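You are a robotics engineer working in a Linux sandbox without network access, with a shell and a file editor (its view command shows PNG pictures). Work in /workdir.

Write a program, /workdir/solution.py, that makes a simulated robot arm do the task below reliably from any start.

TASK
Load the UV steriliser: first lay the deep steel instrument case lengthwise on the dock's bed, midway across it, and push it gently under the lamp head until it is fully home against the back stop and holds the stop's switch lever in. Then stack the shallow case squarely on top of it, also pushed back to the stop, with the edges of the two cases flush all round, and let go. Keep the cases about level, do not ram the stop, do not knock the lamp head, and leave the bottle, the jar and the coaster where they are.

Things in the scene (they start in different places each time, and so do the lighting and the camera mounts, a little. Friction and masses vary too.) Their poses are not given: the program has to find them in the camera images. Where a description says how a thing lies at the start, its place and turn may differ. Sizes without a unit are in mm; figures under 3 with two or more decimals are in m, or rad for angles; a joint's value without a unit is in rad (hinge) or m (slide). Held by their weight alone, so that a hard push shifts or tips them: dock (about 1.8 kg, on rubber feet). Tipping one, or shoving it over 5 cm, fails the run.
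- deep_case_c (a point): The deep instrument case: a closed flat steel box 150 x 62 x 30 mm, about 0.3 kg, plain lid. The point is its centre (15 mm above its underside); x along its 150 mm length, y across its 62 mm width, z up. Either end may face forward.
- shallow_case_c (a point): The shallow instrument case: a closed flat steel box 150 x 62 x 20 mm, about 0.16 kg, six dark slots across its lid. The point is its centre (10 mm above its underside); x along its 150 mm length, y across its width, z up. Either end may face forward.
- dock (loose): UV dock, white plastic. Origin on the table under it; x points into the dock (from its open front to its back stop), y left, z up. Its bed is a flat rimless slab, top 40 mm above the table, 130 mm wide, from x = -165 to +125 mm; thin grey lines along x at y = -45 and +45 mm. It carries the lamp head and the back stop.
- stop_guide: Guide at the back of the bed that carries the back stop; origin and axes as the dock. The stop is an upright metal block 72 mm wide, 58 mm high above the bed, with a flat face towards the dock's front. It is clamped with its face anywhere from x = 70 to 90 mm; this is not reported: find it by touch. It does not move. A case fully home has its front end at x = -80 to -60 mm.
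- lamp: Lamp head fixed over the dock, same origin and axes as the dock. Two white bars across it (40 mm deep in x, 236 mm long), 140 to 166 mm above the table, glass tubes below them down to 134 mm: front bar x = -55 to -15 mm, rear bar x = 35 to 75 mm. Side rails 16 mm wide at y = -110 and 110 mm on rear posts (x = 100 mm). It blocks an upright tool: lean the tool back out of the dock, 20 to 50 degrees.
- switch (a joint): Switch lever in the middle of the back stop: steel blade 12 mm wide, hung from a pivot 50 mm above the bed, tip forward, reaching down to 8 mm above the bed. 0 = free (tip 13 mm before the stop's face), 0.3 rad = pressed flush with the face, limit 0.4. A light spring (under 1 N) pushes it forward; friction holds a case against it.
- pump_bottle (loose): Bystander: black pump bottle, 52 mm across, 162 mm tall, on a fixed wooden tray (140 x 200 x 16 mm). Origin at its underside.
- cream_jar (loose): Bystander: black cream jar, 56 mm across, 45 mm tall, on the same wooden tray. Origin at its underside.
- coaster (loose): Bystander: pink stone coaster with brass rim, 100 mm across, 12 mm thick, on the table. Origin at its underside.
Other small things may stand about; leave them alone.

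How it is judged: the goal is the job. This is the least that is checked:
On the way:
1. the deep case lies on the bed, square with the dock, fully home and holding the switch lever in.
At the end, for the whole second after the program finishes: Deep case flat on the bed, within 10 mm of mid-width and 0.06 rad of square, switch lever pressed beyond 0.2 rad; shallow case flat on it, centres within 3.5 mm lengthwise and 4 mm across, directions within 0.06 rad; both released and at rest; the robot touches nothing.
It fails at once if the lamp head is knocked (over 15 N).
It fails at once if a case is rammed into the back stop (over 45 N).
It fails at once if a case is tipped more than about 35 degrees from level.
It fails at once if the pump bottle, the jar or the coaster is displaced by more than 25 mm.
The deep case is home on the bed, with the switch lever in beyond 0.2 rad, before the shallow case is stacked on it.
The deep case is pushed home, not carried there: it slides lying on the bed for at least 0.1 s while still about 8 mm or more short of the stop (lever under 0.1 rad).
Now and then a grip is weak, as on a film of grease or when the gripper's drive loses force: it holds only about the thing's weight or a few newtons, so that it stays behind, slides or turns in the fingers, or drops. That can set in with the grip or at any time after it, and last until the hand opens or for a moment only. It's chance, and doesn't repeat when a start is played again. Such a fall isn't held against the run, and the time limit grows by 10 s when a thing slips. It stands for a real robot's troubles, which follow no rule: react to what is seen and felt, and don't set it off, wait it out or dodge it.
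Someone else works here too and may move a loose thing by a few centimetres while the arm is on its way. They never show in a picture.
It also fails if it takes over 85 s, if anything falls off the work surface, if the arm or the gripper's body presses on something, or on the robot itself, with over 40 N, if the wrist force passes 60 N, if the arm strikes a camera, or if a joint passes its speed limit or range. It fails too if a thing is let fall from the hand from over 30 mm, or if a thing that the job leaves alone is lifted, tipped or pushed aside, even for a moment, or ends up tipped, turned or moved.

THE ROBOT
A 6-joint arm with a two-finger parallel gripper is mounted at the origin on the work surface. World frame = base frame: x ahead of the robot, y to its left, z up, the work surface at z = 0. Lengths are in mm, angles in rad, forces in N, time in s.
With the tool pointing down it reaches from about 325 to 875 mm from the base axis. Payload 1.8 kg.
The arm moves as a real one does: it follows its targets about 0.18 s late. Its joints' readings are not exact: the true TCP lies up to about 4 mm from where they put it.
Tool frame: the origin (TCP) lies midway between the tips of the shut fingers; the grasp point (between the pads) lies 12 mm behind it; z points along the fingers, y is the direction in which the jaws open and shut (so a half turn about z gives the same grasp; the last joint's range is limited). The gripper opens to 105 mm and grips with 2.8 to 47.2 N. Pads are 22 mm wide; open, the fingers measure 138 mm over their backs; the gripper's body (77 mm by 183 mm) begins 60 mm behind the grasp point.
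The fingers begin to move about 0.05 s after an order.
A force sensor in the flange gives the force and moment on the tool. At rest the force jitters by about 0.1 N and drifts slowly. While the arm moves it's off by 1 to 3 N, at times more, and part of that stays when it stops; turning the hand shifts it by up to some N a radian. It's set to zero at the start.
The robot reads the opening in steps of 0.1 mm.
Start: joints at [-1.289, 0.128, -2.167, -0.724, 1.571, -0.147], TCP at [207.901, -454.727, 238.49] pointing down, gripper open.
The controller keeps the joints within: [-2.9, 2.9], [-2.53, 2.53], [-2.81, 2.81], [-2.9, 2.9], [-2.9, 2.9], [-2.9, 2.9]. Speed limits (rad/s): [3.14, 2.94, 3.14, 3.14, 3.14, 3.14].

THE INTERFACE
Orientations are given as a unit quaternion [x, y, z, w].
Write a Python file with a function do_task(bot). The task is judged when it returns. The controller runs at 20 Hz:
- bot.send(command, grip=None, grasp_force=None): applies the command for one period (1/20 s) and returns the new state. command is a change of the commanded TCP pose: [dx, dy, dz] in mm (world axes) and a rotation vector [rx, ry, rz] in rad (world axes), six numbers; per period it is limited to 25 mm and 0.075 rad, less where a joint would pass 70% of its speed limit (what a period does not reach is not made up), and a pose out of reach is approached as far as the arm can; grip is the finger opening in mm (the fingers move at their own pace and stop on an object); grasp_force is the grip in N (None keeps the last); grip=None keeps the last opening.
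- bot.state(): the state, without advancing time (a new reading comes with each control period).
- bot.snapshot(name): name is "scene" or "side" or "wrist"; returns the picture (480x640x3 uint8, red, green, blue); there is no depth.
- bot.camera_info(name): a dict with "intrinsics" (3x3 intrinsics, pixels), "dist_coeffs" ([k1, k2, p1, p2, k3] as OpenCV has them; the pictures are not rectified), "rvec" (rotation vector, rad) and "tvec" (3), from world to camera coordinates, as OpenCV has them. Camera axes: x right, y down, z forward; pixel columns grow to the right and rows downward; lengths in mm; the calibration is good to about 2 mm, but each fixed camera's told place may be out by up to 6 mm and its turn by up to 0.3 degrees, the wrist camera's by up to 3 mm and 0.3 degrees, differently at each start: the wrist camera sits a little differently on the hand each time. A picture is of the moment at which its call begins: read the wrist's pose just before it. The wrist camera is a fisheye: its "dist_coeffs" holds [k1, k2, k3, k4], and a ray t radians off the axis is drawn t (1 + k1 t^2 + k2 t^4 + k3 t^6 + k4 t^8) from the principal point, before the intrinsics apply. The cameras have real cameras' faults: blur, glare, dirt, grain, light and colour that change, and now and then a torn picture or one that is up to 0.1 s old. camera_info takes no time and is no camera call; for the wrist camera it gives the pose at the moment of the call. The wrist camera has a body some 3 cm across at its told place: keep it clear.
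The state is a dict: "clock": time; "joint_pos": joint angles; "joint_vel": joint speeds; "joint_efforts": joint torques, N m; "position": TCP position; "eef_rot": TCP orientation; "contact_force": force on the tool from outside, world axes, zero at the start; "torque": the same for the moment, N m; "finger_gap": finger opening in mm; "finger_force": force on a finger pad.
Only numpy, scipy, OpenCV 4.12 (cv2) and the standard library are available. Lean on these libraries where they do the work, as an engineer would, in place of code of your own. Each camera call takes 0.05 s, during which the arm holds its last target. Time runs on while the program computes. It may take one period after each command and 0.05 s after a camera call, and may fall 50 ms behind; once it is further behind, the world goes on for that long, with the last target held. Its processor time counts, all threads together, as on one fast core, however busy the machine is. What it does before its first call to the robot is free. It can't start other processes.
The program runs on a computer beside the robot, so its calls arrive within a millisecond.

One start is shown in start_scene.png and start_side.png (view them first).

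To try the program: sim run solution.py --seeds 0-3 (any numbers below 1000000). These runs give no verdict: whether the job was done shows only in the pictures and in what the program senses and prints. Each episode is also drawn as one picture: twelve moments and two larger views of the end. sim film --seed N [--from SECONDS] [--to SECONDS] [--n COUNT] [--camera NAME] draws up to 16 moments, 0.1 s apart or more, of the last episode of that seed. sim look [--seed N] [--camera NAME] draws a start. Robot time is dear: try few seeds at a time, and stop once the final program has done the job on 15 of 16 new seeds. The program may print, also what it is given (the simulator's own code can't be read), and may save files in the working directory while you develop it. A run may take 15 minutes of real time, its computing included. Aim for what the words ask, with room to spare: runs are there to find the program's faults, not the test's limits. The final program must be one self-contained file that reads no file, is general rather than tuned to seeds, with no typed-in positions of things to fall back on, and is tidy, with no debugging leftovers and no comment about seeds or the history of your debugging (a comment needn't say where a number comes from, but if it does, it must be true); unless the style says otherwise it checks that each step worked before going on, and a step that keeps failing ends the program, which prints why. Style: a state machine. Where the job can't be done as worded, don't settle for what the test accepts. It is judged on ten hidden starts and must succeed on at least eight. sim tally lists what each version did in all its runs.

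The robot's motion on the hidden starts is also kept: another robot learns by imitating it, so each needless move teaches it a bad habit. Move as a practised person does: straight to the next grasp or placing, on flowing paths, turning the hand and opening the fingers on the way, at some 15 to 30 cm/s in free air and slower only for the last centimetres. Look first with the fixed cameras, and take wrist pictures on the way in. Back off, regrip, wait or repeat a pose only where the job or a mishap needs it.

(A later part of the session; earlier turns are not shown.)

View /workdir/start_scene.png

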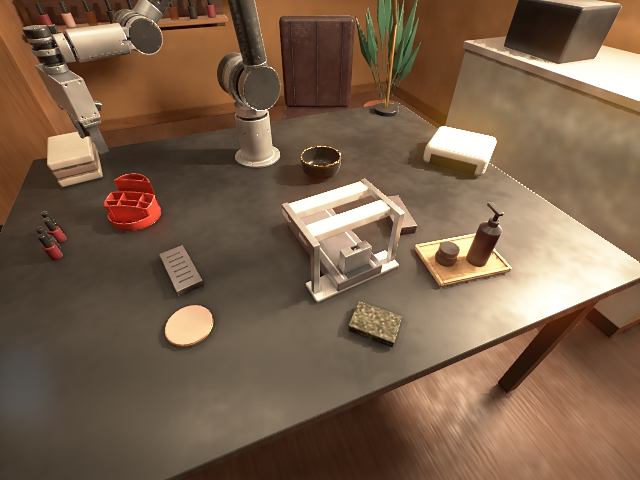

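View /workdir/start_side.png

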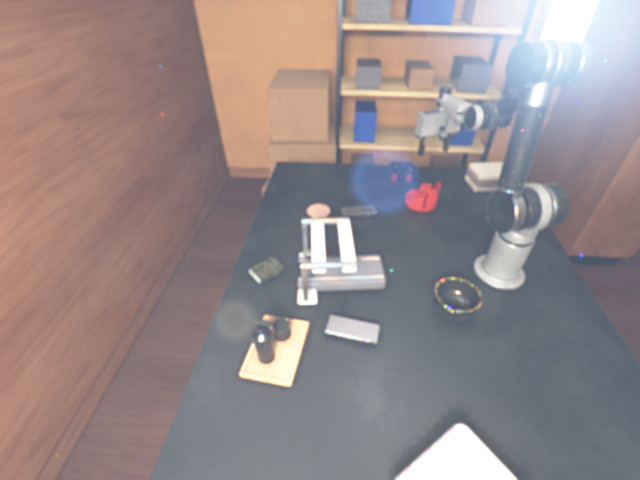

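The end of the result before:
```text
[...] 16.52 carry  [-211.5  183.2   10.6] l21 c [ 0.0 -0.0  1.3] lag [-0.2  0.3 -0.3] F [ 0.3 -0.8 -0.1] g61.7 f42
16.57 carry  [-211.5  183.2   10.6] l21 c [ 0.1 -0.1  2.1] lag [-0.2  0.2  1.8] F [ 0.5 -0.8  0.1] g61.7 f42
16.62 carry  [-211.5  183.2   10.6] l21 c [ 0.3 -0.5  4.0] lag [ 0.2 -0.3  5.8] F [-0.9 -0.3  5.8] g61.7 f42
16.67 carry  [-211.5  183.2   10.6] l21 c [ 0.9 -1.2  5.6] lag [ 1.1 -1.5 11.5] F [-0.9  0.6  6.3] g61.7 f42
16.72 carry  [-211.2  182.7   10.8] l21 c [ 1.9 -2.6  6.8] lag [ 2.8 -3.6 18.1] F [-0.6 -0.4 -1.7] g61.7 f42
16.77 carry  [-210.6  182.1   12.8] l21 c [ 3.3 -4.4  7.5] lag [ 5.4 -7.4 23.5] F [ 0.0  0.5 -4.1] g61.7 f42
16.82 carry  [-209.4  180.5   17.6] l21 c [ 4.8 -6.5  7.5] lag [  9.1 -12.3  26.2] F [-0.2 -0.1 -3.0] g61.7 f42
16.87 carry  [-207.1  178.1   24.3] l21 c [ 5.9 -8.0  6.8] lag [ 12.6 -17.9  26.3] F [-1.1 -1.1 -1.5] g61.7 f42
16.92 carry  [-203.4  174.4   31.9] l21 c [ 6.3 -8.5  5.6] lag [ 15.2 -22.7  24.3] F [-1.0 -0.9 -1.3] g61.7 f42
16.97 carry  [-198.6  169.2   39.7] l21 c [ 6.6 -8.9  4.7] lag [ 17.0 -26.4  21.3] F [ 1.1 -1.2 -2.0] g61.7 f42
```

```bash
cd /workdir && sed -n 278,400p src/c_task.py
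```

```bash
cd /workdir && python3 an.py s 201 17 22.5; python3 an.py p 201 9.5 23
```

```text
        return relative(self.dock, self.case.pose @ level_pose(-HALF_LENGTH, 0))

    def fingertips(self, hand):
        """The fingertips' leading edge in the dock's frame."""
        return relative(self.dock, hand @ pose((FINGERTIP, 0, 0)))[:3, 3]

    def laying_pose(self, above):
        """The TCP pose that has the held case square with the dock, at its place across it."""
        case = self.case
        hand = level_pose(0, self.aim(), case.support + case.height + above) @ np.linalg.inv(case.hold)
        furthest_middle = self.home_range()[0] + HALF_LENGTH - RUN_UP
        hand[0, 3] = min(self.laying_x(np.arcsin(hand[0, 2])), hand[0, 3] + furthest_middle)
        return self.dock @ hand

    # ---- motions

    def go(self, waypoints, goal, grip=None, **pace):
        """A move that stops if the hand meets something; tells whether it got there."""
        arm = self.arm
        move = Move(arm.target, waypoints, goal, **pace)
        for _ in arm.follow(move, grip):
            if arm.jolt > BUMP_FORCE and move.time > 0.4:
                arm.halt()
                return False
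        return arm.settle(goal, 4)

    def steer(self, goal):
        """One step along the dock, working against the sideways error that joint friction causes."""
        across = self.dock[:3, 1]
        error = across @ (goal - self.arm.hand)[:3, 3]
        self.arm.step(pose(across * np.clip(1.2 * error, -3.5, 3.5)) @ goal)
        return error

    def close_fingers(self, excess=3.0):
        """Close the fingers until they stop; tells whether they stopped on a case's width."""
        for _ in range(25):
            before = self.arm.gap
            self.arm.step(grip=CLOSED_GAP, grasp_force=GRIP_FORCE)
            if self.arm.gap < RELEASE_GAP - 4 and abs(before - self.arm.gap) < 0.3:
                break
        return -3 < self.arm.gap - 2 * HALF_WIDTH < excess

    # ---- states

    def survey(self):
        """Find the dock and both cases with the fixed cameras."""
        views = self.arm.look_around()
        dock = find_dock(views)
        if dock.support < 0.4:
            return self.retry("the dock was not found", self.survey)
        self.dock, self.surveyed_dock = dock.pose, dock
        self.tray = find_tray(views, self.dock)
        lids = [lid.pose for lid in find_lids(views, self.dock, self.tray)[:2] if lid.support > 0.5]
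        if len(lids) < 2:
            return self.retry("the two cases were not found", self.survey)
        lids.sort(key=lambda lid: slot_contrast(views, lid, self.blockers()))
        self.assign(*lids)
        return self.reach

    def reach(self):
        """Bring the open fingers round the case, following it in wrist pictures."""
        arm, case = self.arm, self.case
        from_dock, self.fingers_on_case = self.fingers_on_case, False
        lean, back, gap = self.choose_grasp()
        goal, planned_dock = self.grasp_pose(lean, back), self.dock
        move = self.reaching_move(goal, gap, from_dock)
        pictures = [mark for mark in (190, 95, 32) if mark < move.length]  # by the distance left to go
        for _ in arm.follow(move, gap, grip_delay=0.45 if from_dock else 0.0):
            if arm.jolt > BUMP_FORCE:
                return self.retry("the hand met something on its way", self.withdraw)
            if not pictures or move.remaining > pictures[0]:
                continue
            del pictures[0]
            view = arm.look()
            if self.see_case(view):
                if case is self.deep and slot_contrast([view], case.pose, self.blockers()) > 0.03:
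                    self.assign(self.shallow.pose, self.deep.pose)
                    return self.retry("this lid has slots, so it is the other case", self.reach)
            elif not pictures and not self.see_case(arm.look()) and arm.clock - case.seen_at > 1.2:
                return self.retry("the wrist camera did not see it", self.withdraw)
            self.see_dock(view)
            last_goal, move.goal = move.goal, self.grasp_pose(lean, back)
            too_late = not pictures and abs(relative(last_goal, move.goal)[1, 3]) > 14
            changed = max(separation(goal, move.goal), separation(planned_dock, self.dock)) > 6
            if too_late or changed and slack(move.rest(), self.hazards(gap)) < -6:
                return self.retry("things are not where they were, so the path is planned anew", self.reach)
        if not arm.settle(move.goal, 4):
            return self.retry("the hand did not get to it", self.withdraw)
        return self.grasp

    def grasp(self):
        """Close the fingers, and see how the case sits between them."""
        arm, case = self.arm, self.case
        arm.step(grip=CLOSED_GAP, grasp_force=GRIP_FORCE)
        self.recheck_dock(arm.look_around())
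        if not self.close_fingers():
            return self.retry("the fingers did not close on its width", self.withdraw)
        view = arm.look()
        between = levelled(view.hand, case.pose[2, 3])
        centred = between @ level_pose(relative(between, case.pose)[0, 3], 0)
        fit = refine([view], case.outline, centred, GRIPPED, (7, 4, 2), self.blockers())
        found = levelled(fit.pose, centred[2, 3])
        case.pose = found if fit.support > 0.6 and separation(found, centred) < 7 else centred
        case.hold, self.camera_offset = relative(view.hand, case.pose), relative(between, case.pose)[1, 3]
        return self.carry

    def carry(self):
        """Take the case round the lamp to just above its place, watching the grip and the dock."""
        arm, case = self.arm, self.case
        here, goal = arm.target[:3, 3], self.laying_pose(HOVER)
        arrive = self.laying_pose(HOVER + 5)[:3, 3]
        low = here[2] + max(LOW_CARRY - (case.pose[2, 3] - case.height), HOVER + 5)
        route = self.plan(goal, np.r_[here[:2], low], [arrive], arm.gap, (low, arrive[2] + 10))
        move = Move(arm.target, route, goal, speed=240)
        self.way_back, next_picture = [arm.target], 0.45
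        for _ in arm.follow(move):
            if overlaps(arm.target @ case.hold, self.dock, (190, 115)):
                self.way_back.append(arm.target)
            else:
                self.way_back, case.pose = [arm.target], levelled(arm.hand @ case.hold, case.height)
            if self.is_empty():
                return self.retry("it slipped out of the fingers", self.turn_back)
            if arm.jolt > BUMP_FORCE:
```

```text
17.07 carry  [-187.5  155.7   53.0] l22 c [ 10.1 -13.7   5.8] lag [ 16.0 -26.6  13.8] F [ 1.0 -2.0 -1.8] g61.7 f42
17.12 carry  [-182.6  149.3   57.6] l22 c [ 10.3 -14.0   4.7] lag [ 21.4 -34.2  14.0] F [-0.2  0.0 -2.7] g61.7 f42
17.17 carry  [-177.3  141.5   61.0] l22 c [ 7.0 -9.4  2.8] lag [ 23.1 -35.7  13.3] F [ 0.0 -0.8 -1.8] g61.7 f42
17.22 carry  [-171.6  131.6   64.0] l22 c [ 7.0 -9.4  2.7] lag [ 24.4 -35.2  13.0] F [-0.3 -0.6 -1.1] g61.7 f42
17.27 carry  [-166.0  120.9   66.6] l21 c [ 7.0 -9.4  2.6] lag [ 25.8 -33.8  13.1] F [-2.6 -0.3 -2.9] g61.7 f42
17.32 carry  [-159.4  110.6   69.3] l21 c [ 7.1 -9.3  2.5] lag [ 26.4 -32.9  12.9] F [-1.7 -1.9 -2.2] g61.7 f42
17.37 carry  [-152.3  100.7   72.1] l21 c [ 7.2 -9.3  2.4] lag [ 26.4 -32.3  12.5] F [-0.5 -0.3 -1.8] g61.7 f42
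17.47 carry  [-138.6   82.1   77.4] l22 c [ 10.9 -14.0   3.3] lag [ 23.6 -27.6  10.4] F [-1.6  0.1 -3.8] g61.7 f42
17.52 carry  [-132.9   74.5   79.5] l22 c [ 11.0 -13.7   2.7] lag [ 28.9 -33.8  11.1] F [-1.0 -0.4 -1.7] g61.7 f42
17.57 carry  [-126.4   66.2   81.0] l22 c [ 6.8 -8.2  1.2] lag [ 29.2 -33.7  10.8] F [-1.0  1.2 -3.1] g61.7 f42
17.62 carry  [-118.6   56.7   82.9] l22 c [ 6.3 -7.3  0.7] lag [ 27.7 -31.4   9.6] F [-1.0  0.2 -1.7] g61.7 f42
17.67 carry  [-110.6   46.7   85.2] l22 c [ 5.7 -6.3  0.1] lag [ 25.4 -27.7   7.4] F [-0.4 -1.0 -2.2] g61.7 f42
17.72 carry  [-103.1   37.6   87.2] l22 c [ 5.0 -5.4 -0.2] lag [ 22.9 -24.0   5.2] F [ 1.1 -0.5 -2.0] g61.7 f42
17.77 carry  [-96.3  29.5  88.6] l22 c [ 4.2 -4.6 -0.4] lag [ 20.3 -20.5   3.4] F [-0.1 -0.2 -1.8] g61.7 f42
17.82 carry  [-90.3  22.5  89.3] l22 c [ 3.4 -3.7 -0.6] lag [ 17.8 -17.2   2.1] F [ 1.3 -0.4 -2.0] g61.7 f42
17.87 carry  [-85.2  16.5  89.4] l22 c [ 2.7 -2.9 -0.8] lag [ 15.3 -14.1   1.2] F [ 0.8 -1.0 -2.0] g61.7 f42
17.92 carry  [-80.4  11.5  89.9] l22 c [ 1.8 -1.9 -1.0] lag [ 12.3 -11.1  -0.2] F [ 1.5 -1.9 -2.8] g61.7 f42
17.97 carry  [-76.1   7.4  90.7] l22 c [ 0.8 -0.9 -1.0] lag [ 8.9 -7.9 -2.0] F [ 0.6 -2.2 -1.8] g61.7 f42
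18.02 carry  [-72.6   4.2  91.6] l22 c [ 0.3 -0.4 -0.9] lag [ 5.7 -5.1 -3.8] F [ 0.1 -2.2 -2.5] g61.7 f42
18.07 carry  [-69.8   2.0  92.6] l23 c [ 0.1 -0.1 -0.2] lag [ 3.0 -2.9 -5.0] F [-0.7 -1.0 -1.5] g61.7 f42
18.12 lay    [-68.0   0.5  93.1] l23 c [ 0.0 -3.5  0.0] lag [ 1.2 -5.0 -5.5] F [-0.3 -1.0 -1.6] g61.7 f42
18.17 lay    [-67.1  -0.6  92.6] l23 c [-0.0  1.7 -0.9] lag [ 0.3 -2.1 -5.9] F [-0.5 -0.9 -1.6] g61.7 f42
18.22 lay    [-66.7  -1.7  91.6] l23 c [ 0.0  1.3 -0.9] lag [-0.1  0.3 -5.8] F [ 0.1 -1.0 -2.6] g61.7 f42
18.27 lay    [-66.7  -2.3  90.3] l23 c [-0.0  1.4 -0.9] lag [-0.1  2.3 -5.4] F [ 0.1 -1.3 -1.4] g61.7 f42
18.32 lay    [-66.8  -2.3  88.7] l22 c [ 0.0  0.7 -0.9] lag [ 0.0  3.0 -4.7] F [-0.1 -1.6 -2.0] g61.7 f42
18.37 lay    [-67.0  -2.3  87.0] l22 c [-0.0  0.0 -0.9] lag [ 0.2  3.0 -3.9] F [-0.0 -1.4 -2.1] g61.7 f42
18.42 lay    [-67.2  -2.3  85.3] l22 c [ 0.0 -0.0 -0.3] lag [ 0.4  3.0 -2.5] F [-0.3 -1.4 -1.8] g61.7 f42
18.47 lay    [-67.4  -2.3  83.7] l22 c [-0.0 -0.0 -0.3] lag [ 0.6  3.0 -1.2] F [-0.3 -1.1 -1.8] g61.7 f42
18.52 lay    [-67.6  -2.3  82.4] l22 c [ 0.0 -0.0 -0.3] lag [ 0.8  2.9 -0.2] F [-0.0 -1.2 -1.7] g61.7 f42
18.57 lay    [-67.3  -2.3  82.3] l22 c [ 0.0 -0.0 -0.3] lag [ 0.5  2.9 -0.4] F [-0.2 -1.1 -1.1] g61.7 f42
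18.62 lay    [-67.1  -2.3  82.2] l22 c [ 0.0  0.0 -0.3] lag [ 0.3  3.0 -0.7] F [-0.2 -1.2 -0.9] g61.7 f42
18.67 lay    [-67.0  -2.3  82.2] l22 c [ 0.0  0.0 -0.3] lag [ 0.2  3.0 -0.9] F [-0.4 -1.3 -1.3] g61.7 f42
18.72 lay    [-66.8  -2.3  82.1] l22 c [-0.0  0.0 -0.3] lag [ 0.0  3.0 -1.2] F [-0.4 -1.0 -1.2] g61.7 f42
18.77 lay    [-66.7  -2.3  82.1] l22 c [-0.0  0.0 -0.3] lag [-0.1  3.0 -1.4] F [-0.3 -0.9 -1.3] g61.7 f42
18.82 lay    [-66.7  -2.3  82.0] l22 c [ 0.0  0.0 -0.3] lag [-0.2  3.1 -1.6] F [-0.3 -0.9 -1.2] g61.7 f42
18.87 lay    [-66.6  -2.0  81.8] l22 c [ 0.0  0.0 -0.3] lag [-0.2  2.7 -1.7] F [-0.6 -1.5 -1.2] g61.7 f42
18.92 lay    [-66.5  -1.4  81.8] l22 c [ 0.0 -0.4 -0.3] lag [-0.3  1.7 -2.0] F [-0.3 -1.4  0.1] g61.7 f42
18.97 lay    [-66.3  -1.1  81.7] l22 c [-0.0 -0.7 -0.9] lag [-0.5  0.7 -2.8] F [-0.1 -1.6  0.8] g61.7 f42
19.02 lay    [-66.2  -0.9  81.7] l22 c [ 0.0 -0.4 -0.9] lag [-0.6  0.1 -3.7] F [-0.6 -1.6  2.6] g61.7 f42
19.07 get_be [-66.0  -0.9  81.7] l23 c [-0.0 -0.0  3.7] lag [-0.8  0.1  0.0] F [-1.0 -1.5  4.7] g61.7 f42
19.12 get_be [-66.1  -0.9  81.1] l23 c [0.0 0.0 0.0] lag [-0.7  0.1  0.6] F [-0.7 -0.9 -1.0] g65.8 f0
19.17 get_be [-66.1  -0.9  81.2] l23 c [0.0 0.0 0.0] lag [-0.7  0.1  0.6] F [-0.4 -1.1 -0.7] g72.9 f0
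19.22 get_be [-66.1  -0.9  81.2] l23 c [-0.9 -0.0 -0.1] lag [-1.6  0.1  0.5] F [-0.2 -1.1 -0.4] g76.2 f0
19.27 get_be [-66.1  -0.9  81.2] l23 c [-2.4 -0.0 -0.2] lag [-4.0  0.1  0.2] F [-0.2 -1.3 -0.1] g77.4 f0
19.32 get_be [-66.1  -0.9  81.2] l23 c [-4.2 -0.0 -0.4] lag [-8.2  0.1 -0.2] F [-0.2 -1.1 -0.4] g77.8 f0
19.37 get_be [-66.7  -0.8  80.9] l22 c [-5.9 -0.0 -0.6] lag [-13.6   0.1  -0.4] F [ 0.1 -1.4 -0.4] g77.9 f0
19.42 get_be [-69.2  -0.7  81.0] l23 c [-7.7 -0.0 -0.7] lag [-18.8  -0.1  -1.3] F [ 1.3 -0.8 -0.5] g77.9 f0
19.47 get_be [-72.4  -0.5  83.6] l23 c [-8.7 -0.0 -0.8] lag [-24.2  -0.4  -4.7] F [ 1.3 -1.1  0.5] g78.0 f0
19.52 get_be [-76.5  -0.2  86.7] l24 c [-8.3 -0.0 -0.8] lag [-28.5  -0.7  -8.6] F [2.9 0.1 0.3] g78.0 f0
19.57 get_be [-82.0   0.3  88.4] l25 c [-9.2 -0.0 -0.9] lag [-32.1  -1.1 -11.2] F [ 2.0 -0.5  0.6] g78.0 f0
19.62 get_be [-89.1   1.3  88.1] l27 c [-11.6  -0.0  -1.1] lag [-36.6  -2.1 -12.0] F [ 2.1 -1.0  1.2] g78.0 f0
19.67 get_be [-97.8   2.3  86.2] l28 c [-6.8 -0.0 -0.6] lag [-34.8  -3.2 -10.7] F [-0.4 -0.6  1.5] g78.0 f0
19.72 get_be [-107.6    2.9   82.7] l29 c [-5.1 -0.0 -0.5] lag [-30.1  -3.8  -7.7] F [ 0.3 -1.3 -0.6] g78.0 f0
19.77 get_be [-117.3    3.1   78.5] l29 c [-3.4 -0.0 -0.3] lag [-23.7  -3.9  -3.8] F [ 0.1 -1.3 -0.6] g78.0 f0
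19.82 get_be [-125.4    3.1   75.6] l29 c [-1.6 -0.0 -0.1] lag [-17.2  -4.0  -1.1] F [ 0.9 -1.2  0.4] g78.0 f0
19.87 get_be [-131.3    3.1   74.4] l30 c [-0.3 -0.0 -0.0] lag [-11.6  -3.9   0.1] F [ 0.4 -0.2 -1.1] g78.0 f0
19.92 get_be [-135.3    3.0   74.3] l30 c [0.0 0.0 0.0] lag [-7.7 -3.9  0.2] F [ 0.9 -0.7  0.6] g78.0 f0
19.97 get_be [-137.6    3.0   74.9] l30 c [0.0 0.0 0.0] lag [-5.4 -3.9 -0.4] F [ 0.3 -1.0 -0.6] g78.0 f0
20.02 get_be [-139.0    2.8   75.8] l30 c [0.0 0.0 0.0] lag [-4.0 -3.7 -1.3] F [ 0.9 -1.5 -0.2] g78.0 f0
20.07 get_be [-139.8    2.2   76.5] l30 c [0.0 0.0 0.0] lag [-3.1 -3.1 -2.0] F [ 0.4 -1.2 -0.5] g73.9 f0
20.12 get_be [-140.4    1.5   77.0] l30 c [0.0 0.0 0.0] lag [-2.5 -2.4 -2.5] F [ 0.4 -1.7 -0.7] g66.2 f0
20.17 get_be [-140.9    0.8   77.2] l30 c [0.0 0.0 0.0] lag [-2.1 -1.7 -2.7] F [ 1.1 -1.4 -0.9] g57.3 f0
20.22 get_be [-141.3    0.2   77.1] l30 c [0.0 0.0 0.0] lag [-1.7 -1.1 -2.6] F [ 1.0 -1.6 -0.2] g48.0 f0
20.32 push   [-141.9   -0.7   76.5] l30 c [ 0.8 -0.7 -0.0] lag [-0.3 -0.8 -2.0] F [ 1.3 -1.0  0.6] g37.5 f0
20.37 push   [-142.0   -1.0   76.2] l30 c [ 1.5  0.5 -0.0] lag [ 1.3 -0.1 -1.7] F [ 0.8 -0.7 -0.2] g36.5 f0
20.42 push   [-142.0   -1.4   76.2] l30 c [ 2.3  0.4 -0.0] lag [ 3.6  0.7 -1.7] F [ 0.9 -0.7  0.1] g36.2 f0
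20.47 push   [-142.0   -1.5   76.2] l30 c [ 3.0  0.4 -0.0] lag [ 6.6  1.1 -1.7] F [ 1.1 -0.8 -0.1] g36.1 f0
20.52 push   [-142.1   -1.4   75.6] l30 c [ 3.7  0.1 -0.0] lag [10.4  1.2 -1.1] F [ 0.9 -0.3 -0.0] g36.0 f0
20.57 push   [-141.3   -1.5   73.4] l30 c [ 4.0 -0.0 -0.0] lag [13.6  1.3  1.1] F [ 0.7 -0.7  0.6] g36.0 f0
20.62 push   [-138.9   -1.7   71.5] l30 c [ 4.0  0.1 -0.0] lag [15.2  1.6  3.0] F [ 1.1 -0.9  0.3] g36.0 f0
20.67 push   [-135.3   -2.0   70.9] l30 c [ 4.0  0.3 -0.0] lag [15.6  2.1  3.6] F [ 0.6 -0.9  0.5] g36.0 f0
20.72 push   [-131.0   -2.4   71.3] l30 c [ 4.0  0.4 -0.0] lag [15.3  2.9  3.2] F [ 1.1 -1.2  0.1] g36.0 f0
20.77 push   [-126.5   -2.8   72.2] l30 c [ 4.0 -0.1 -0.0] lag [14.8  3.2  2.3] F [ 0.3 -1.1 -0.2] g36.0 f0
20.82 push   [-121.9   -3.2   73.4] l30 c [ 4.0 -0.1 -0.0] lag [14.2  3.5  1.1] F [ 1.1 -1.1 -1.1] g36.0 f0
20.87 push   [-117.6   -3.6   74.2] l30 c [ 4.0 -0.1 -0.0] lag [13.9  3.8  0.3] F [ 0.5 -1.1 -0.3] g36.0 f0
20.92 push   [-113.5   -4.1   74.5] l30 c [ 4.0  0.0 -0.0] lag [13.8  4.3  0.0] F [ 0.7 -1.3  0.2] g36.0 f0
20.97 push   [-109.5   -4.5   74.5] l30 c [ 4.0  0.0 -0.0] lag [13.8  4.8 -0.0] F [-0.1 -1.6 -1.1] g36.0 f0
21.02 push   [-105.5   -4.4   74.5] l30 c [ 4.0 -0.1 -0.0] lag [13.8  4.5  0.0] F [ 0.1 -1.0 -1.3] g36.0 f0
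21.07 push   [-101.4   -3.8   74.5] l30 c [ 3.5 -0.7 -0.0] lag [13.2  3.3  0.0] F [ 0.4 -1.9 -0.8] g36.0 f0
21.12 push   [-97.4  -3.2  74.6] l30 c [ 3.0 -1.2 -0.0] lag [12.1  1.4 -0.1] F [ 0.4 -0.9 -0.8] g36.0 f0
21.17 push   [-93.5  -2.8  74.7] l30 c [ 2.4 -1.0 -0.0] lag [10.7 -0.0 -0.2] F [ 0.1 -1.5 -0.8] g36.0 f0
21.22 push   [-90.0  -2.8  75.0] l30 c [ 1.8 -0.5 -0.0] lag [ 9.0 -0.5 -0.5] F [ 1.0 -1.0  0.1] g36.0 f0
21.27 push   [-87.0  -3.0  75.2] l30 c [ 1.2  0.0 -0.0] lag [ 7.2 -0.2 -0.7] F [ 0.8 -2.2 -0.7] g36.0 f0
21.32 push   [-84.4  -3.2  75.3] l30 c [ 0.8  0.3 -0.0] lag [ 5.5  0.3 -0.8] F [ 0.4 -0.3 -0.0] g36.0 f0
21.37 push   [-82.4  -3.4  75.4] l30 c [ 0.8  0.2 -0.0] lag [ 4.3  0.7 -0.9] F [ 0.8 -1.3 -0.8] g36.0 f0
21.42 push   [-80.9  -3.5  75.4] l30 c [ 0.8  0.2 -0.0] lag [ 3.6  1.0 -0.9] F [ 1.0 -1.0 -0.8] g36.0 f0
21.47 push   [-79.7  -3.6  75.4] l30 c [ 0.8  0.1 -0.0] lag [ 3.1  1.2 -0.9] F [ 0.9 -1.7 -0.6] g36.0 f0
21.52 push   [-78.6  -3.7  75.3] l30 c [ 0.8  0.1 -0.0] lag [ 2.9  1.4 -0.8] F [ 0.3 -1.8 -0.3] g36.0 f0
21.57 push   [-77.7  -3.8  75.3] l30 c [ 0.8  0.1 -0.0] lag [ 2.7  1.6 -0.8] F [ 0.3 -0.7  0.1] g36.0 f0
21.62 push   [-76.8  -3.5  75.3] l30 c [ 0.8  0.1 -0.0] lag [ 2.7  1.4 -0.8] F [-0.3 -1.7  0.1] g36.0 f0
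21.67 push   [-76.0  -3.1  75.3] l30 c [ 0.8 -0.3 -0.0] lag [ 2.7  0.7 -0.8] F [-0.8 -1.6  0.2] g36.0 f0
21.72 push   [-75.2  -2.8  75.3] l30 c [ 0.8 -0.5 -0.0] lag [ 2.6 -0.1 -0.8] F [-0.1 -1.5 -0.1] g36.0 f0
21.77 push   [-74.4  -2.7  75.2] l30 c [ 0.8 -0.4 -0.0] lag [ 2.7 -0.6 -0.7] F [-2.8 -1.5  0.1] g36.0 f2
21.82 push   [-73.9  -2.7  75.2] l30 c [ 0.8 -0.1 -0.0] lag [ 3.0 -0.6 -0.7] F [-7.4 -1.3  3.3] g36.0 f4
21.87 push   [-73.3  -2.8  75.2] l30 c [-8.0  0.6  0.0] lag [-5.6  0.0 -0.7] F [-6.4 -1.1  3.1] g36.0 f4
21.97 finish [-73.2  -2.8  75.2] l30 c [-0.8  0.0  0.2] lag [-6.5  0.1 -0.5] F [-4.5 -1.4  1.4] g36.0 f3
22.02 finish [-73.5  -2.8  75.3] l30 c [-2.4  0.0  0.7] lag [-8.6  0.0  0.1] F [ 0.5 -1.3 -0.5] g36.0 f1
22.07 finish [-74.6  -2.7  76.1] l30 c [-4.1 -0.0  1.2] lag [-11.6  -0.1   0.6] F [ 1.3 -0.5 -0.2] g36.0 f0
22.12 finish [-77.0  -2.5  76.6] l30 c [-5.7  0.0  1.7] lag [-14.9  -0.2   1.8] F [ 1.1 -0.8  0.4] g36.0 f0
22.17 finish [-80.7  -2.2  76.8] l30 c [-7.1 -0.0  2.1] lag [-18.3  -0.5   3.7] F [ 1.1 -0.4 -0.3] g36.0 f0
22.22 finish [-85.6  -1.8  77.3] l30 c [-7.2  0.0  2.2] lag [-20.6  -0.9   5.4] F [ 0.9 -1.5 -0.4] g36.0 f0
22.27 finish [-91.2  -1.4  78.4] l30 c [-6.5 -0.0  1.9] lag [-21.4  -1.3   6.2] F [ 0.3 -1.0  0.2] g36.0 f0
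22.32 finish [-97.2  -0.9  80.0] l30 c [-5.4  0.0  1.6] lag [-20.8  -1.8   6.2] F [ 1.2 -1.0  0.7] g36.0 f0
22.37 finish [-103.3   -0.5   81.9] l30 c [-4.3 -0.0  1.3] lag [-19.0  -2.3   5.6] F [ 0.7  0.1 -0.7] g36.0 f0
22.42 finish [-109.0   -0.0   83.7] l30 c [-3.2 -0.0  1.0] lag [-16.5  -2.7   4.7] F [-0.7 -0.3 -0.4] g36.0 f0
22.47 finish [-114.2    0.3   85.4] l30 c [-2.1  0.0  0.6] lag [-13.5  -3.1   3.8] F [ 1.4 -0.7 -0.0] g36.0 f0
11.03 check  | PLAIN [672.4  58.8  70.0] yaw1.7 tilt0 s0.75 n16
11.97 reach  | DOCK_ [662.5  61.2  -2.7] yaw1.6 tilt0 s0.51 n194 | SLOTT [464.0 218.9  19.2] yaw-6.2 tilt0 s0.48 n54
12.49 reach  | DOCK_ [662.3  60.5  -2.6] yaw2.0 tilt0 s0.66 n135 | SLOTT [429.2 272.2  24.0] yaw-20.3 tilt0 s0.86 n92
13.02 reach  | SLOTT [428.8 273.4  19.2] yaw-20.4 tilt0 s0.99 n110
13.57 grasp 
13.62 grasp  | DOCK_ [662.4  64.2  -0.0] yaw1.8 tilt0 s0.98 n170
13.87 grasp  | SLOTT [428.7 273.3  19.4] yaw-20.4 tilt0 s0.95 n104
14.42 carry  | SLOTT [440.4 262.7  48.9] yaw-18.8 tilt3 s0.95 n106
16.12 regrip  | SLOTT [460.7 231.5  19.5] yaw-17.0 tilt0 s0.98 n104
16.22 grasp 
16.27 grasp  | DOCK_ [662.4  64.2  -0.0] yaw1.8 tilt0 s0.98 n170
16.42 grasp  | SLOTT [460.6 231.2  19.4] yaw-16.9 tilt0 s0.98 n104
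16.97 carry  | DOCK_ [662.6  60.3   2.3] yaw1.3 tilt0 s0.66 n102 | SLOTT [474.1 217.9  49.2] yaw-15.5 tilt0 s0.98 n101
17.37 carry  | DOCK_ [662.4  59.7   0.9] yaw2.0 tilt0 s0.60 n146 | SLOTT [523.1 153.9  81.5] yaw-5.2 tilt1 s0.97 n101
20.22 sight  | DOCK_ [660.9  59.2   0.3] yaw2.0 tilt0 s0.78 n198 | SLOTT [612.6  57.3  90.8] yaw1.2 tilt0 s1.00 n92
21.87 check  | SLOTT [673.5  58.1  90.4] yaw1.7 tilt0 s0.91 n44
```

View /workdir/pics/an.png

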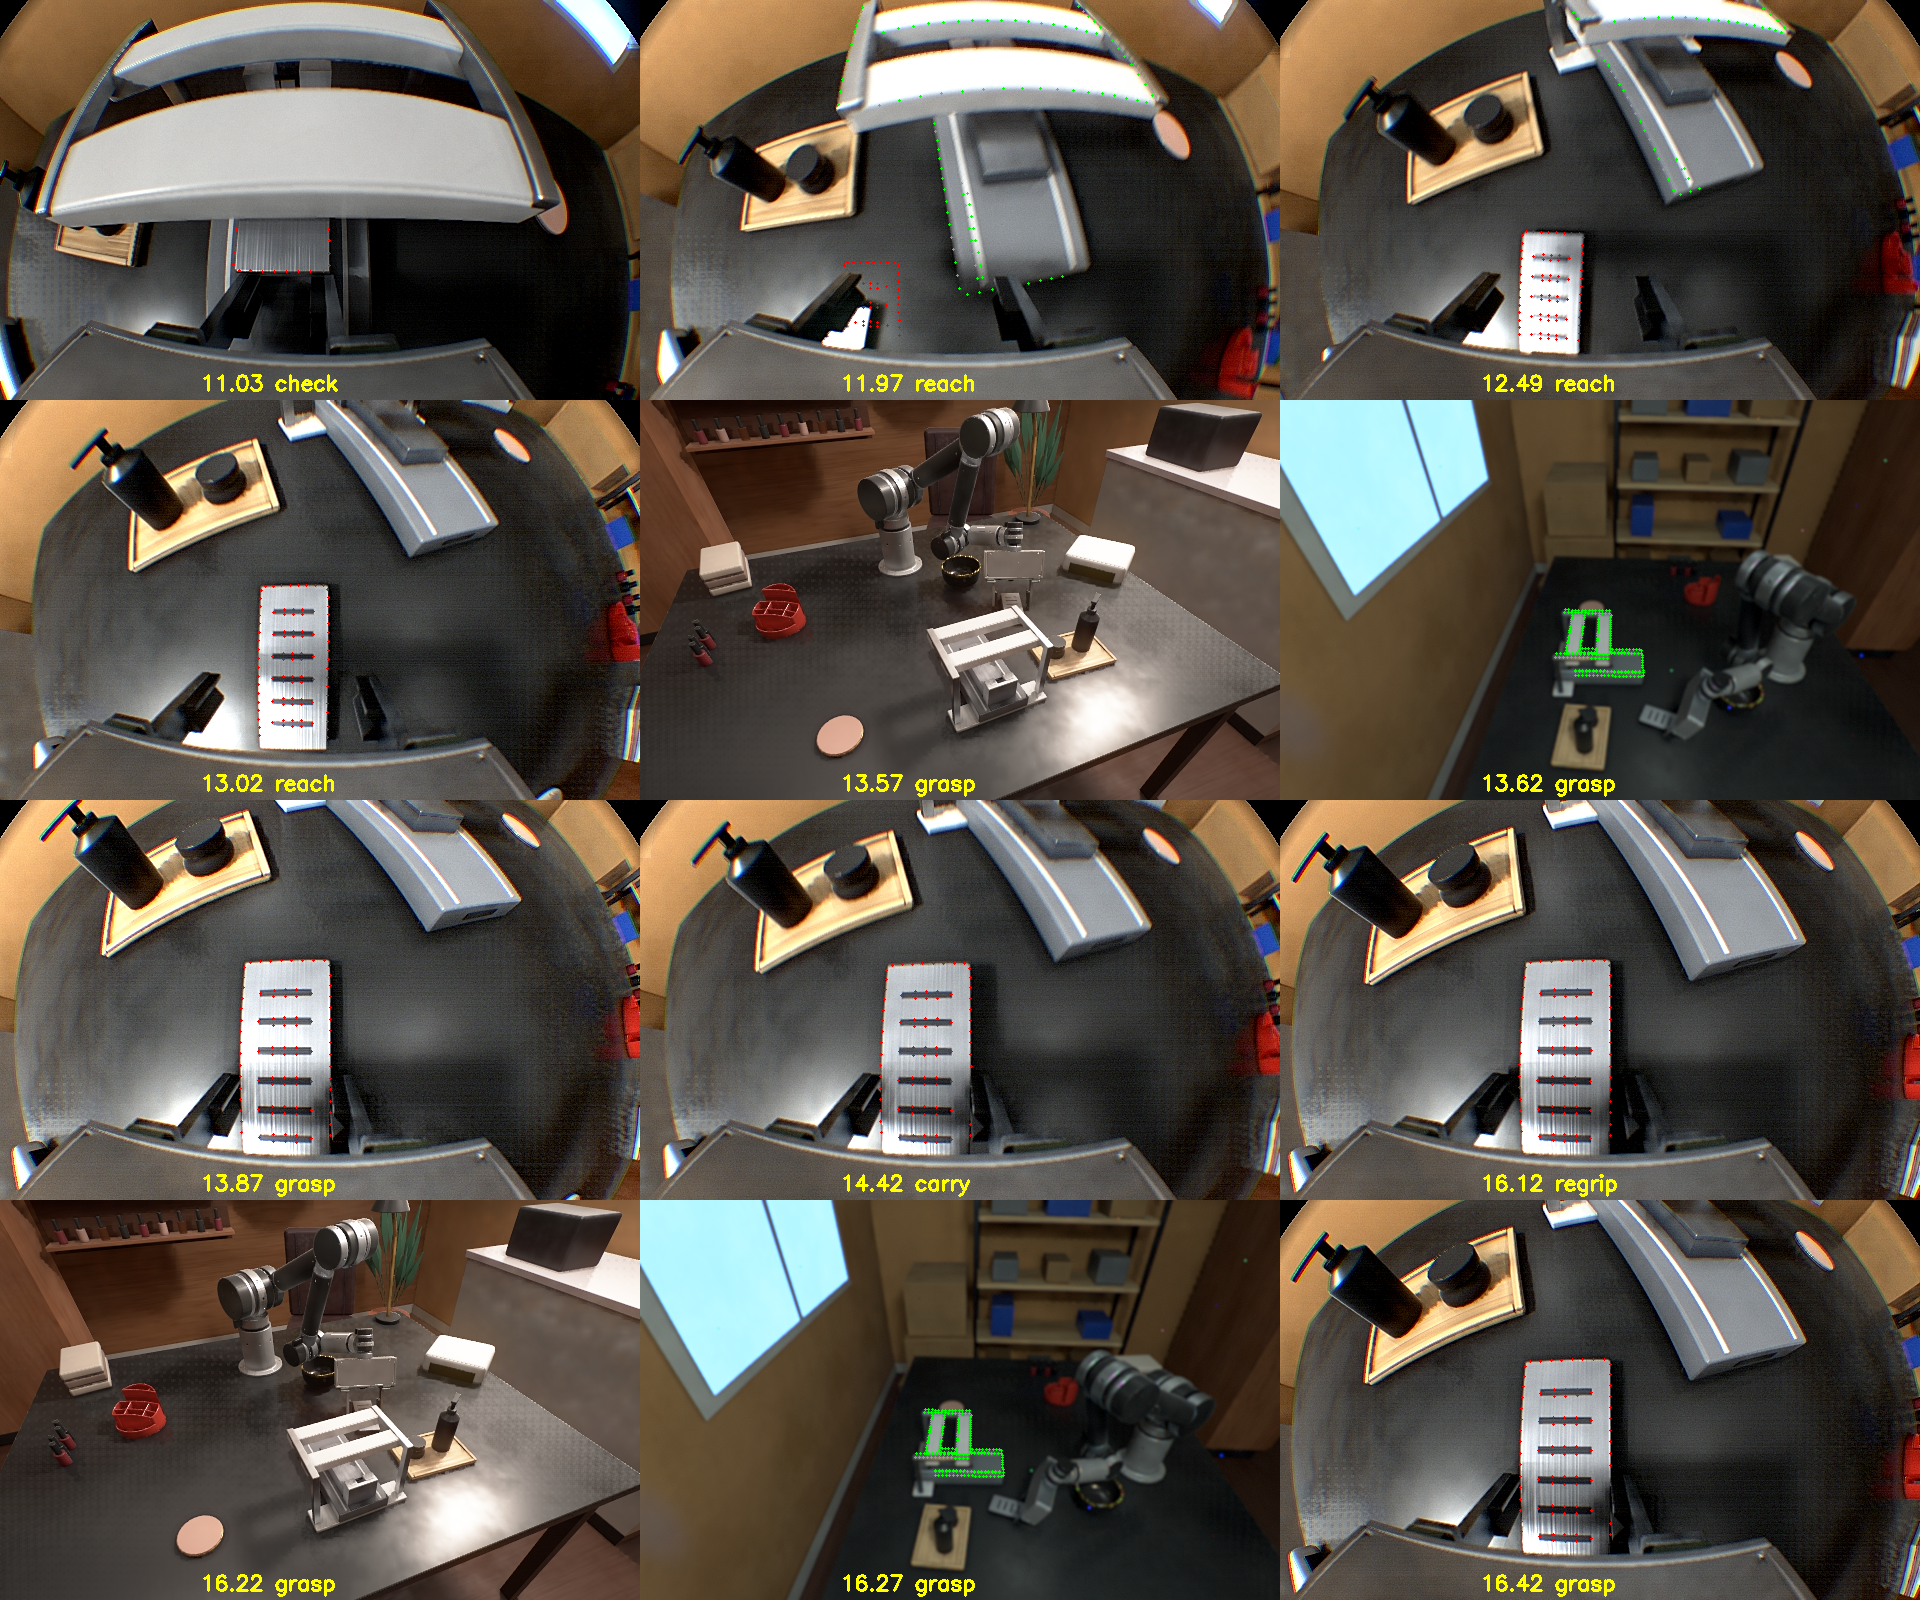

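```bash
cd /workdir && python3 an.py p 201 16.9 25; python3 an.py s 201 10.7 12.1
```

View /workdir/pics/an.png

```text
16.97 carry  | DOCK_ [662.6  60.3   2.3] yaw1.3 tilt0 s0.66 n102 | SLOTT [474.1 217.9  49.2] yaw-15.5 tilt0 s0.98 n101
17.37 carry  | DOCK_ [662.4  59.7   0.9] yaw2.0 tilt0 s0.60 n146 | SLOTT [523.1 153.9  81.5] yaw-5.2 tilt1 s0.97 n101
20.22 sight  | DOCK_ [660.9  59.2   0.3] yaw2.0 tilt0 s0.78 n198 | SLOTT [612.6  57.3  90.8] yaw1.2 tilt0 s1.00 n92
21.87 check  | SLOTT [673.5  58.1  90.4] yaw1.7 tilt0 s0.91 n44
23.72 end 
10.72 push   [-78.8  -2.8  50.4] l30 c [ 0.8  0.1 -0.0] lag [ 2.5  1.1 -0.9] F [ 0.1 -1.0 -0.1] g36.0 f0
10.78 push   [-78.0  -2.8  50.4] l30 c [ 0.8  0.3 -0.0] lag [ 2.5  1.5 -0.9] F [ 0.3 -0.9 -0.3] g36.0 f0
10.82 push   [-77.2  -3.0  50.4] l30 c [ 0.8  0.1 -0.0] lag [ 2.5  1.7 -0.9] F [ 0.2 -0.8 -0.5] g36.0 f0
10.88 push   [-76.3  -3.1  50.4] l30 c [ 0.8  0.1 -0.0] lag [ 2.4  1.9 -0.9] F [-0.4 -1.4 -0.3] g36.0 f0
10.93 push   [-75.5  -2.8  50.4] l30 c [ 0.8  0.1 -0.0] lag [ 2.5  1.8 -0.9] F [-0.4 -1.2 -0.2] g36.0 f0
10.97 push   [-75.1  -2.7  50.3] l30 c [ 0.8 -0.3 -0.0] lag [ 2.8  1.3 -0.8] F [-7.8 -3.2  2.9] g36.0 f4
11.03 push   [-74.5  -2.4  50.3] l30 c [-7.8 -1.3  0.0] lag [-5.6 -0.2 -0.8] F [-6.2 -2.8  2.1] g36.0 f3
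11.12 reach  [-74.3  -2.4  50.4] l30 c [-0.7  0.0  1.3] lag [-6.5 -0.2  0.4] F [-4.4 -2.3  1.0] g36.0 f2
11.18 reach  [-74.8  -2.3  50.6] l30 c [-1.1  0.1  1.8] lag [-7.1 -0.2  1.9] F [ 1.2 -1.1 -0.8] g36.0 f0
11.22 reach  [-76.2  -2.2  51.2] l30 c [-2.1  0.3  3.3] lag [-7.8 -0.0  4.7] F [ 0.6 -0.6 -0.3] g36.0 f0
11.28 reach  [-78.3  -2.1  51.5] l30 c [-3.3  1.0  4.7] lag [-8.9  0.8  9.0] F [ 0.7 -1.5 -0.4] g36.0 f0
11.32 reach  [-80.9  -1.9  52.7] l30 c [-4.5  2.1  5.6] lag [-10.8   2.7  13.5] F [ 0.5 -1.6 -0.6] g36.0 f0
11.38 reach  [-83.9  -1.6  55.4] l30 c [-5.8  3.9  6.1] lag [-13.6   6.4  16.8] F [ 1.0 -0.9 -0.1] g36.0 f0
11.43 reach  [-87.4  -1.2  59.7] l30 c [-6.9  6.2  5.7] lag [-17.0  12.2  18.3] F [ 0.6 -1.7  0.2] g36.0 f0
11.47 reach  [-91.5   0.8  65.0] l30 c [-7.6  8.5  4.6] lag [-20.5  18.6  17.6] F [ 2.5 -0.3  0.3] g36.0 f0
11.53 reach  [-96.4   4.1  70.8] l30 c [-7.6 10.0  3.2] lag [-23.2  25.4  15.0] F [-0.2 -2.1  0.4] g36.0 f0
11.57 reach  [-102.1    9.4   76.4] l30 c [-7.2 10.7  1.8] lag [-24.6  30.7  11.2] F [-0.3 -3.3 -1.1] g36.0 f0
11.62 reach  [-108.4   16.7   81.2] l30 c [-6.8 11.0  0.8] lag [-25.1  34.5   7.2] F [ 1.3 -2.2 -0.0] g40.1 f0
11.68 reach  [-115.1   25.4   84.8] l30 c [-6.5 11.2  0.1] lag [-25.0  37.0   3.7] F [ 1.5 -2.1  1.1] g47.9 f0
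11.72 reach  [-121.8   35.2   87.1] l29 c [-6.5 11.3  0.0] lag [-24.8  38.5   1.3] F [ 2.0 -1.3 -2.0] g56.8 f0
11.78 reach  [-128.3   45.8   89.1] l29 c [-6.5 11.3  0.0] lag [-24.8  39.2  -0.6] F [ 1.4 -1.4  0.8] g66.0 f0
11.82 reach  [-134.5   56.7   91.3] l29 c [-6.5 11.3  0.0] lag [-25.1  39.5  -2.8] F [-0.6 -0.5  2.8] g75.5 f0
11.88 reach  [-141.0   67.9   91.8] l28 c [-6.5 11.3  0.0] lag [-25.1  39.6  -3.3] F [1.0 1.1 1.7] g85.0 f0
11.93 reach  [-147.6   79.2   91.5] l28 c [-6.5 11.3  0.0] lag [-24.9  39.6  -3.0] F [ 1.5 -2.5  0.4] g92.1 f0
11.97 reach  [-154.2   90.5   91.3] l27 c [-6.5 11.3  0.0] lag [-24.8  39.5  -2.8] F [ 0.6 -2.3  0.3] g94.7 f0
```

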